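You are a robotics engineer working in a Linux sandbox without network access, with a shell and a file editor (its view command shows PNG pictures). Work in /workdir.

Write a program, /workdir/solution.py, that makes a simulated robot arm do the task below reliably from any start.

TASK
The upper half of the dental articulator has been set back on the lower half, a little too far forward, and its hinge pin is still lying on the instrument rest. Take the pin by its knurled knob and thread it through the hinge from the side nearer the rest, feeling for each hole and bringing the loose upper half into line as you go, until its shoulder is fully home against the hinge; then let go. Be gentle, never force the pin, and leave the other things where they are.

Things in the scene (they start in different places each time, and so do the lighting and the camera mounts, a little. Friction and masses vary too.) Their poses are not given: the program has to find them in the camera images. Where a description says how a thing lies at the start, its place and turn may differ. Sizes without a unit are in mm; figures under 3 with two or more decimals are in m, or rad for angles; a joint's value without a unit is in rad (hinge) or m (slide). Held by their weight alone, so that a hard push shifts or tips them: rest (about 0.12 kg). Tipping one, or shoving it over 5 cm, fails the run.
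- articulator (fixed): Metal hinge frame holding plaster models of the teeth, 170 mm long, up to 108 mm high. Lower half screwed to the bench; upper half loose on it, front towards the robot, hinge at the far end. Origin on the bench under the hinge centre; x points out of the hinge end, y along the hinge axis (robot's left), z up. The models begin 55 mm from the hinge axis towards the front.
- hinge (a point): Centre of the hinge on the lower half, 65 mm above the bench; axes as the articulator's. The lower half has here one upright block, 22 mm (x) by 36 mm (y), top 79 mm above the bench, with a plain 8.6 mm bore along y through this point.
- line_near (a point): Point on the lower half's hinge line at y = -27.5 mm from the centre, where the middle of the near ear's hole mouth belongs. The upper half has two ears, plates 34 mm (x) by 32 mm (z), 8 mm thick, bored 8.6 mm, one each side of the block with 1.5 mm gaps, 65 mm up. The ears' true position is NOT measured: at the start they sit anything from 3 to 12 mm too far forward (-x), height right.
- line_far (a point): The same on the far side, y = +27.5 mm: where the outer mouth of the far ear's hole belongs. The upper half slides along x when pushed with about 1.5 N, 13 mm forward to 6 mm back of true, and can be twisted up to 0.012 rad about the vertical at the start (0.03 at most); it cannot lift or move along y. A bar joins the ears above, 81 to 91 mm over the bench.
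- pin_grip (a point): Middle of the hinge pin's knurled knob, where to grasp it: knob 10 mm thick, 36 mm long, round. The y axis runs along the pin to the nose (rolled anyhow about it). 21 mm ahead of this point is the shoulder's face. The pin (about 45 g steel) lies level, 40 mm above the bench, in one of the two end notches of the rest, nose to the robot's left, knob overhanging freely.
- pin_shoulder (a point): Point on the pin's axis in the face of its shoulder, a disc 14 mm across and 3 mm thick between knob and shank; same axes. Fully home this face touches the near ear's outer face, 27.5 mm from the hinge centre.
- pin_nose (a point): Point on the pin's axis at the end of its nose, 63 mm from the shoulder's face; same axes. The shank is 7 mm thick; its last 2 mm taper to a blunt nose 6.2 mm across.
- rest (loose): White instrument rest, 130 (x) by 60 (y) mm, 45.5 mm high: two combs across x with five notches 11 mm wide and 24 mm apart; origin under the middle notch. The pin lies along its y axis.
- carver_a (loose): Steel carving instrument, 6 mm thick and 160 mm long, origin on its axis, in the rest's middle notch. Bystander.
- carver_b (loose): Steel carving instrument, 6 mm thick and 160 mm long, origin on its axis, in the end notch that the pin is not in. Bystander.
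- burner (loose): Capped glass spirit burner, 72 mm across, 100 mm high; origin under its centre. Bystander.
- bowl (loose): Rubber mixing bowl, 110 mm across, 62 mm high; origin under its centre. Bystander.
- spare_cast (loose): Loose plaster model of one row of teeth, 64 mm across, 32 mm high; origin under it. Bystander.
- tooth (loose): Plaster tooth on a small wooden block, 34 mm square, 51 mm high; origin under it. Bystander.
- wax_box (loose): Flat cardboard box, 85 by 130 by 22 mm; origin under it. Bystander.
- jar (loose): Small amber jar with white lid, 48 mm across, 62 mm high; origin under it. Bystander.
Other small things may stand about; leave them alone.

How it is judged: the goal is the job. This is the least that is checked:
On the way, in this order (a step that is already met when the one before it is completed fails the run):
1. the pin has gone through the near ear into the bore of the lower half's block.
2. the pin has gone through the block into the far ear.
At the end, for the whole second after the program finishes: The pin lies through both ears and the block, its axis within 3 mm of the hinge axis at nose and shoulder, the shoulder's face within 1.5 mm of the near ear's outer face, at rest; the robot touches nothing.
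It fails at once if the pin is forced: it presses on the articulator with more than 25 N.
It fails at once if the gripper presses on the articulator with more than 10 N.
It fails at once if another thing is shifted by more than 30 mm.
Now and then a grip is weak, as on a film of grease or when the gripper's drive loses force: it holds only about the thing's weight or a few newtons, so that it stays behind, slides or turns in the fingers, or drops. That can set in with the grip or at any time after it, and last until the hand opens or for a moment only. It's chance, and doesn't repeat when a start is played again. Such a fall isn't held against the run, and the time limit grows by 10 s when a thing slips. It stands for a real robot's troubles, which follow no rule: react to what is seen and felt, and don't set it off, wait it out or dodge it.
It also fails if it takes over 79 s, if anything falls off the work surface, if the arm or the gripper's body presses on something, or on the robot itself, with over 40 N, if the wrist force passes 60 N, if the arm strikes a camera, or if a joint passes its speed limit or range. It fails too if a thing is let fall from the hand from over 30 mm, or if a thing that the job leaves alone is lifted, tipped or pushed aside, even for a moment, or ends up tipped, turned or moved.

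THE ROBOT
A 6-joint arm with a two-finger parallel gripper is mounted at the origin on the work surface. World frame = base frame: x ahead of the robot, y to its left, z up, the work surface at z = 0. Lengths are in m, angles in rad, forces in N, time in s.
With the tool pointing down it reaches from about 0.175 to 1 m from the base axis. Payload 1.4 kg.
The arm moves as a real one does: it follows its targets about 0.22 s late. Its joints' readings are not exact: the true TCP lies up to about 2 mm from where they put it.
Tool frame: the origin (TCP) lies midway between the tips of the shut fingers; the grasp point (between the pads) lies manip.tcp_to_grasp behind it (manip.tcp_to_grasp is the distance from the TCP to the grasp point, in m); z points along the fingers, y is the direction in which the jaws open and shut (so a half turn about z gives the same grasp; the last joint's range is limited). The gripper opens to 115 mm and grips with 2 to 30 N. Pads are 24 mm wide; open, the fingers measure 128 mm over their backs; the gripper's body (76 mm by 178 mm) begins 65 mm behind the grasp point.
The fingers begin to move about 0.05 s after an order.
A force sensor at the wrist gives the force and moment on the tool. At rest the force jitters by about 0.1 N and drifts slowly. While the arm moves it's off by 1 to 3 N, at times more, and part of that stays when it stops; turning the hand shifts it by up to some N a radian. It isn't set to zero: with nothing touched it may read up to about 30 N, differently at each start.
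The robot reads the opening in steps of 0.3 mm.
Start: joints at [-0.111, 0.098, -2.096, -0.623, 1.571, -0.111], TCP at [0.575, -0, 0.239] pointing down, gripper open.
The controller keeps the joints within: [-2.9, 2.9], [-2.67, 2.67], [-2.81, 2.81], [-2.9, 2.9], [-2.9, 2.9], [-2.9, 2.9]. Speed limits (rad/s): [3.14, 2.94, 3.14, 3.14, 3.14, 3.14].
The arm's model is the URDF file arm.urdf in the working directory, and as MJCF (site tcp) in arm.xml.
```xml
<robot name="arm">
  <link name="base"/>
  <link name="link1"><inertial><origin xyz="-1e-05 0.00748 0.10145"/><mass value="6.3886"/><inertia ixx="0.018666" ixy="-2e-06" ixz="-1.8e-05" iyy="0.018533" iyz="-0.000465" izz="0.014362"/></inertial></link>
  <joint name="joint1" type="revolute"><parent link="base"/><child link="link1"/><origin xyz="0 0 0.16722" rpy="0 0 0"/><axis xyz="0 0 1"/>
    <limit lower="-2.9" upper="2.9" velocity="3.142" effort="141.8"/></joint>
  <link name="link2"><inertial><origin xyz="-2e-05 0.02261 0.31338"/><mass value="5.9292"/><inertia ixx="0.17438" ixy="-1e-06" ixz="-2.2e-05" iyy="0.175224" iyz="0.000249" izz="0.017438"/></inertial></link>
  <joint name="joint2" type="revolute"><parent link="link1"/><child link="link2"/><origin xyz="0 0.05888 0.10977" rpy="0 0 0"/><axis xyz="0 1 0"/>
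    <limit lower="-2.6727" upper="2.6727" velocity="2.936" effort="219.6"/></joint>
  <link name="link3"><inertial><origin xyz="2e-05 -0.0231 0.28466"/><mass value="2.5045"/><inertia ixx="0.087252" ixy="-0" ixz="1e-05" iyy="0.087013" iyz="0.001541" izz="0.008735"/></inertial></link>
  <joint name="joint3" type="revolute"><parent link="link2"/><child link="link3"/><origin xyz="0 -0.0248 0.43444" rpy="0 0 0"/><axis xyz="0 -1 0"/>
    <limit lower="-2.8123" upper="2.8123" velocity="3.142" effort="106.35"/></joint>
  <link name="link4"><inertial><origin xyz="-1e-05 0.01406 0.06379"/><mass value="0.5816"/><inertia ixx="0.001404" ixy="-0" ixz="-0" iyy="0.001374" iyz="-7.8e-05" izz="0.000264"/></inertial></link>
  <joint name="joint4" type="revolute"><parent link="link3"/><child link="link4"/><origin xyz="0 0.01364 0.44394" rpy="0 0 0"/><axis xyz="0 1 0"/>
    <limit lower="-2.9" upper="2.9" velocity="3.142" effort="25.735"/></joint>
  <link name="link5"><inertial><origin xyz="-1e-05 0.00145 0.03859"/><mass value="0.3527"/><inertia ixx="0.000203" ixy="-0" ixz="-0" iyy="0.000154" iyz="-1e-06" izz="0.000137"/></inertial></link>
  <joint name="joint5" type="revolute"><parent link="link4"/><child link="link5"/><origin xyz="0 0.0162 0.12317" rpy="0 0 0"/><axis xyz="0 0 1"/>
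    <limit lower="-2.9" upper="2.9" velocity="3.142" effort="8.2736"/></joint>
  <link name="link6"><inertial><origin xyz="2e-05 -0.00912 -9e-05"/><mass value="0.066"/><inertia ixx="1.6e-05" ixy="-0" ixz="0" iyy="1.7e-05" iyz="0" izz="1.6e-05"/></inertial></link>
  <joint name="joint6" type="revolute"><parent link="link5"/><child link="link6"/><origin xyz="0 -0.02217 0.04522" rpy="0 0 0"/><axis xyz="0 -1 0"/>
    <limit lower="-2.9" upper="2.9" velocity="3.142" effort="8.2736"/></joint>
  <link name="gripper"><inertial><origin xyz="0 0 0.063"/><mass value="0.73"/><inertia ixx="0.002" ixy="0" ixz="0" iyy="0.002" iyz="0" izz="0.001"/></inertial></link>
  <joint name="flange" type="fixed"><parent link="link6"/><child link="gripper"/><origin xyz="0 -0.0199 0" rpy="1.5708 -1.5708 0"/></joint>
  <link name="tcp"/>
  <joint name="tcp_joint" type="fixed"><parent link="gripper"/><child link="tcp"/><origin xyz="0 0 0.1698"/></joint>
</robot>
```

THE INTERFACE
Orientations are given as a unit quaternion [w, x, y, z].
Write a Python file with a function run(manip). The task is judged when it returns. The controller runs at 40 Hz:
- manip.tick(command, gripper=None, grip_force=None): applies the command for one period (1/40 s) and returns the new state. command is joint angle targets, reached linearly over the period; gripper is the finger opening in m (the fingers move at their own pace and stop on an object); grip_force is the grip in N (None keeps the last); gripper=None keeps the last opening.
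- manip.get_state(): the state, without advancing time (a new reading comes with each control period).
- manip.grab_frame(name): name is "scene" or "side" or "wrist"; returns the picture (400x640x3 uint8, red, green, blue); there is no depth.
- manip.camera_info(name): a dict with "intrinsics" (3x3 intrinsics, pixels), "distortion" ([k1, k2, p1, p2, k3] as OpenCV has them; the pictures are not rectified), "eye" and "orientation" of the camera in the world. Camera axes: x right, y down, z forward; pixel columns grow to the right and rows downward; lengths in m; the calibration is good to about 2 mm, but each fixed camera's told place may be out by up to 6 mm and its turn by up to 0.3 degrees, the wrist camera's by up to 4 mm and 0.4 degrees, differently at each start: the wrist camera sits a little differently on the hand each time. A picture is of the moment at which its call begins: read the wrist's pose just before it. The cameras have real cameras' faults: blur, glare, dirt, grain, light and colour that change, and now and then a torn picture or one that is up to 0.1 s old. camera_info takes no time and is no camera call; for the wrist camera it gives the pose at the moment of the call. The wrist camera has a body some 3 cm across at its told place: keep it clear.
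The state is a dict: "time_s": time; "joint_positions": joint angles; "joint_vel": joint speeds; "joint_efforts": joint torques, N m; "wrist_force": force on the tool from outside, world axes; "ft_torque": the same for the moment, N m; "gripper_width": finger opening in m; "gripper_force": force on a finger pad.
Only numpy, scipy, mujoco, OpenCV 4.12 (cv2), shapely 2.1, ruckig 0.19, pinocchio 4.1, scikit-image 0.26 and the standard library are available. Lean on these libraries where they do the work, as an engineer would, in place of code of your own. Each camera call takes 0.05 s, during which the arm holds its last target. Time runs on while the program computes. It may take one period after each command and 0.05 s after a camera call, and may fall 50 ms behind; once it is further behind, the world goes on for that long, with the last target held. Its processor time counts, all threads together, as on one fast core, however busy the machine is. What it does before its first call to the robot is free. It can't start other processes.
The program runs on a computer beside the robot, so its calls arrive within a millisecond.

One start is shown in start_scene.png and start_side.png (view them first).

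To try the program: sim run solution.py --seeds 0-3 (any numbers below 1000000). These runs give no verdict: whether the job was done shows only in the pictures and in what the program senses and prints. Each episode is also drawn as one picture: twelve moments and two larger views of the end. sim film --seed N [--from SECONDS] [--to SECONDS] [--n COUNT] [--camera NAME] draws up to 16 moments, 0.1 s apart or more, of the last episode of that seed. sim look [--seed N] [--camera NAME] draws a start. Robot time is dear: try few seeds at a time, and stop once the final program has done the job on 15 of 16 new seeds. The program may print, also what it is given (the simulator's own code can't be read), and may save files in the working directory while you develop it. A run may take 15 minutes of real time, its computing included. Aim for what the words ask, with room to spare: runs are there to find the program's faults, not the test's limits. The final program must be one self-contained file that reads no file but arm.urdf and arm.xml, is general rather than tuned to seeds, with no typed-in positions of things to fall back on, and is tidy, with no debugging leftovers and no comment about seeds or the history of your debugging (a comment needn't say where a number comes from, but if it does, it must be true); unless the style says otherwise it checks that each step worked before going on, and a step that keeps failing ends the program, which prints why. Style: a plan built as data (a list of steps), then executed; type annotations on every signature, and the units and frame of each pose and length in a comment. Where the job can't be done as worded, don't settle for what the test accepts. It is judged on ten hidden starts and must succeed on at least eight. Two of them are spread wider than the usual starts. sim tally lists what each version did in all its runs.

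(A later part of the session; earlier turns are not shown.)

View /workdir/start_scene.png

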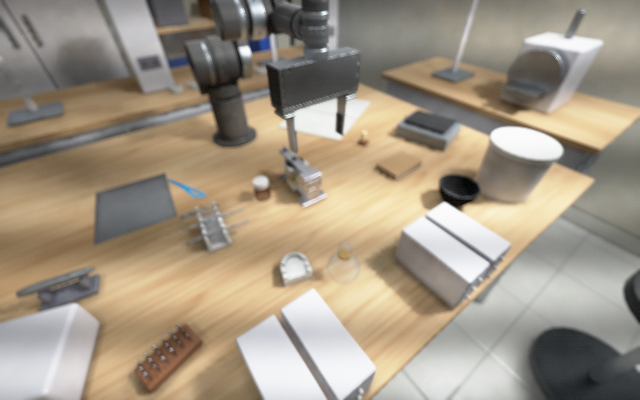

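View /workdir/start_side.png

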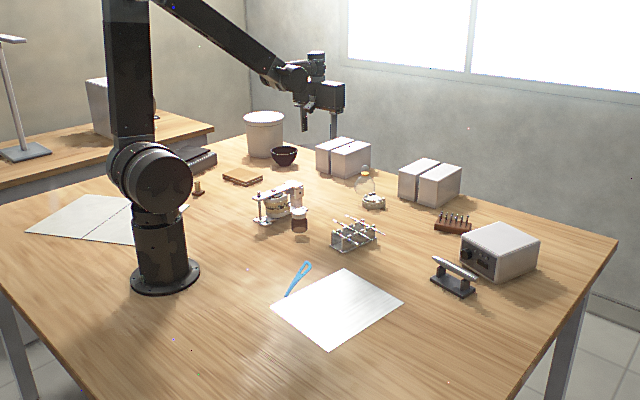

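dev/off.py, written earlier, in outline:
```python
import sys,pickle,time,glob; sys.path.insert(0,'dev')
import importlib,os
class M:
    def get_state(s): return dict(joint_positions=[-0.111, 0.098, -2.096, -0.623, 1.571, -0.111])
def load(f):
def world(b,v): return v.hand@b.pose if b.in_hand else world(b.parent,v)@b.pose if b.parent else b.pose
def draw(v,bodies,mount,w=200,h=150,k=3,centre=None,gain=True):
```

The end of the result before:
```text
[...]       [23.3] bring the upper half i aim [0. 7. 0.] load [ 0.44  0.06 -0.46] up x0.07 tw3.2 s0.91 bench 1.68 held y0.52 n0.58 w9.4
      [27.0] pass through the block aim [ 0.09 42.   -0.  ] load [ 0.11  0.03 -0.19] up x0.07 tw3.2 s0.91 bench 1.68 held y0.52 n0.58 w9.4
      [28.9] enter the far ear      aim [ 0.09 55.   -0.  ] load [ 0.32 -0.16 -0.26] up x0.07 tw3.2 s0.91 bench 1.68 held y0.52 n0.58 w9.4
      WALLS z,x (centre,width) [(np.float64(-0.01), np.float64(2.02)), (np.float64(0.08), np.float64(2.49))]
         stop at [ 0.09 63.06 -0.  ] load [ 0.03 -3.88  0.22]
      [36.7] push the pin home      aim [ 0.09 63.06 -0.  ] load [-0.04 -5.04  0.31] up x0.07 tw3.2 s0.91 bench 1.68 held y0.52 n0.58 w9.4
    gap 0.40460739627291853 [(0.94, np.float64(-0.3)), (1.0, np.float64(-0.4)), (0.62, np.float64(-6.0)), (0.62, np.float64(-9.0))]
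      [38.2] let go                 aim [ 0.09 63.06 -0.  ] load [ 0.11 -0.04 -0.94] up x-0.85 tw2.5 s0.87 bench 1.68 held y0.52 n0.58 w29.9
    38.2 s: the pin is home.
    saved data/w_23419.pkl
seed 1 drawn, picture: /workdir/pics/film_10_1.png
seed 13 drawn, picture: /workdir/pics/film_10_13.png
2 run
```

View /workdir/pics/film_10_1.png

```bash
cd /workdir; cat > dev/t6.py <<'E'
from off import *
out=[]
for f in ['14278','23419']:
    V,_=load(f'data/w_{f}.pkl')
    out+=[draw(v,[],I,160,130,4,(320,170)) for v in V[-3:]]
sheet(out,3)
E
python dev/t6.py
```

View /workdir/pics/m.png

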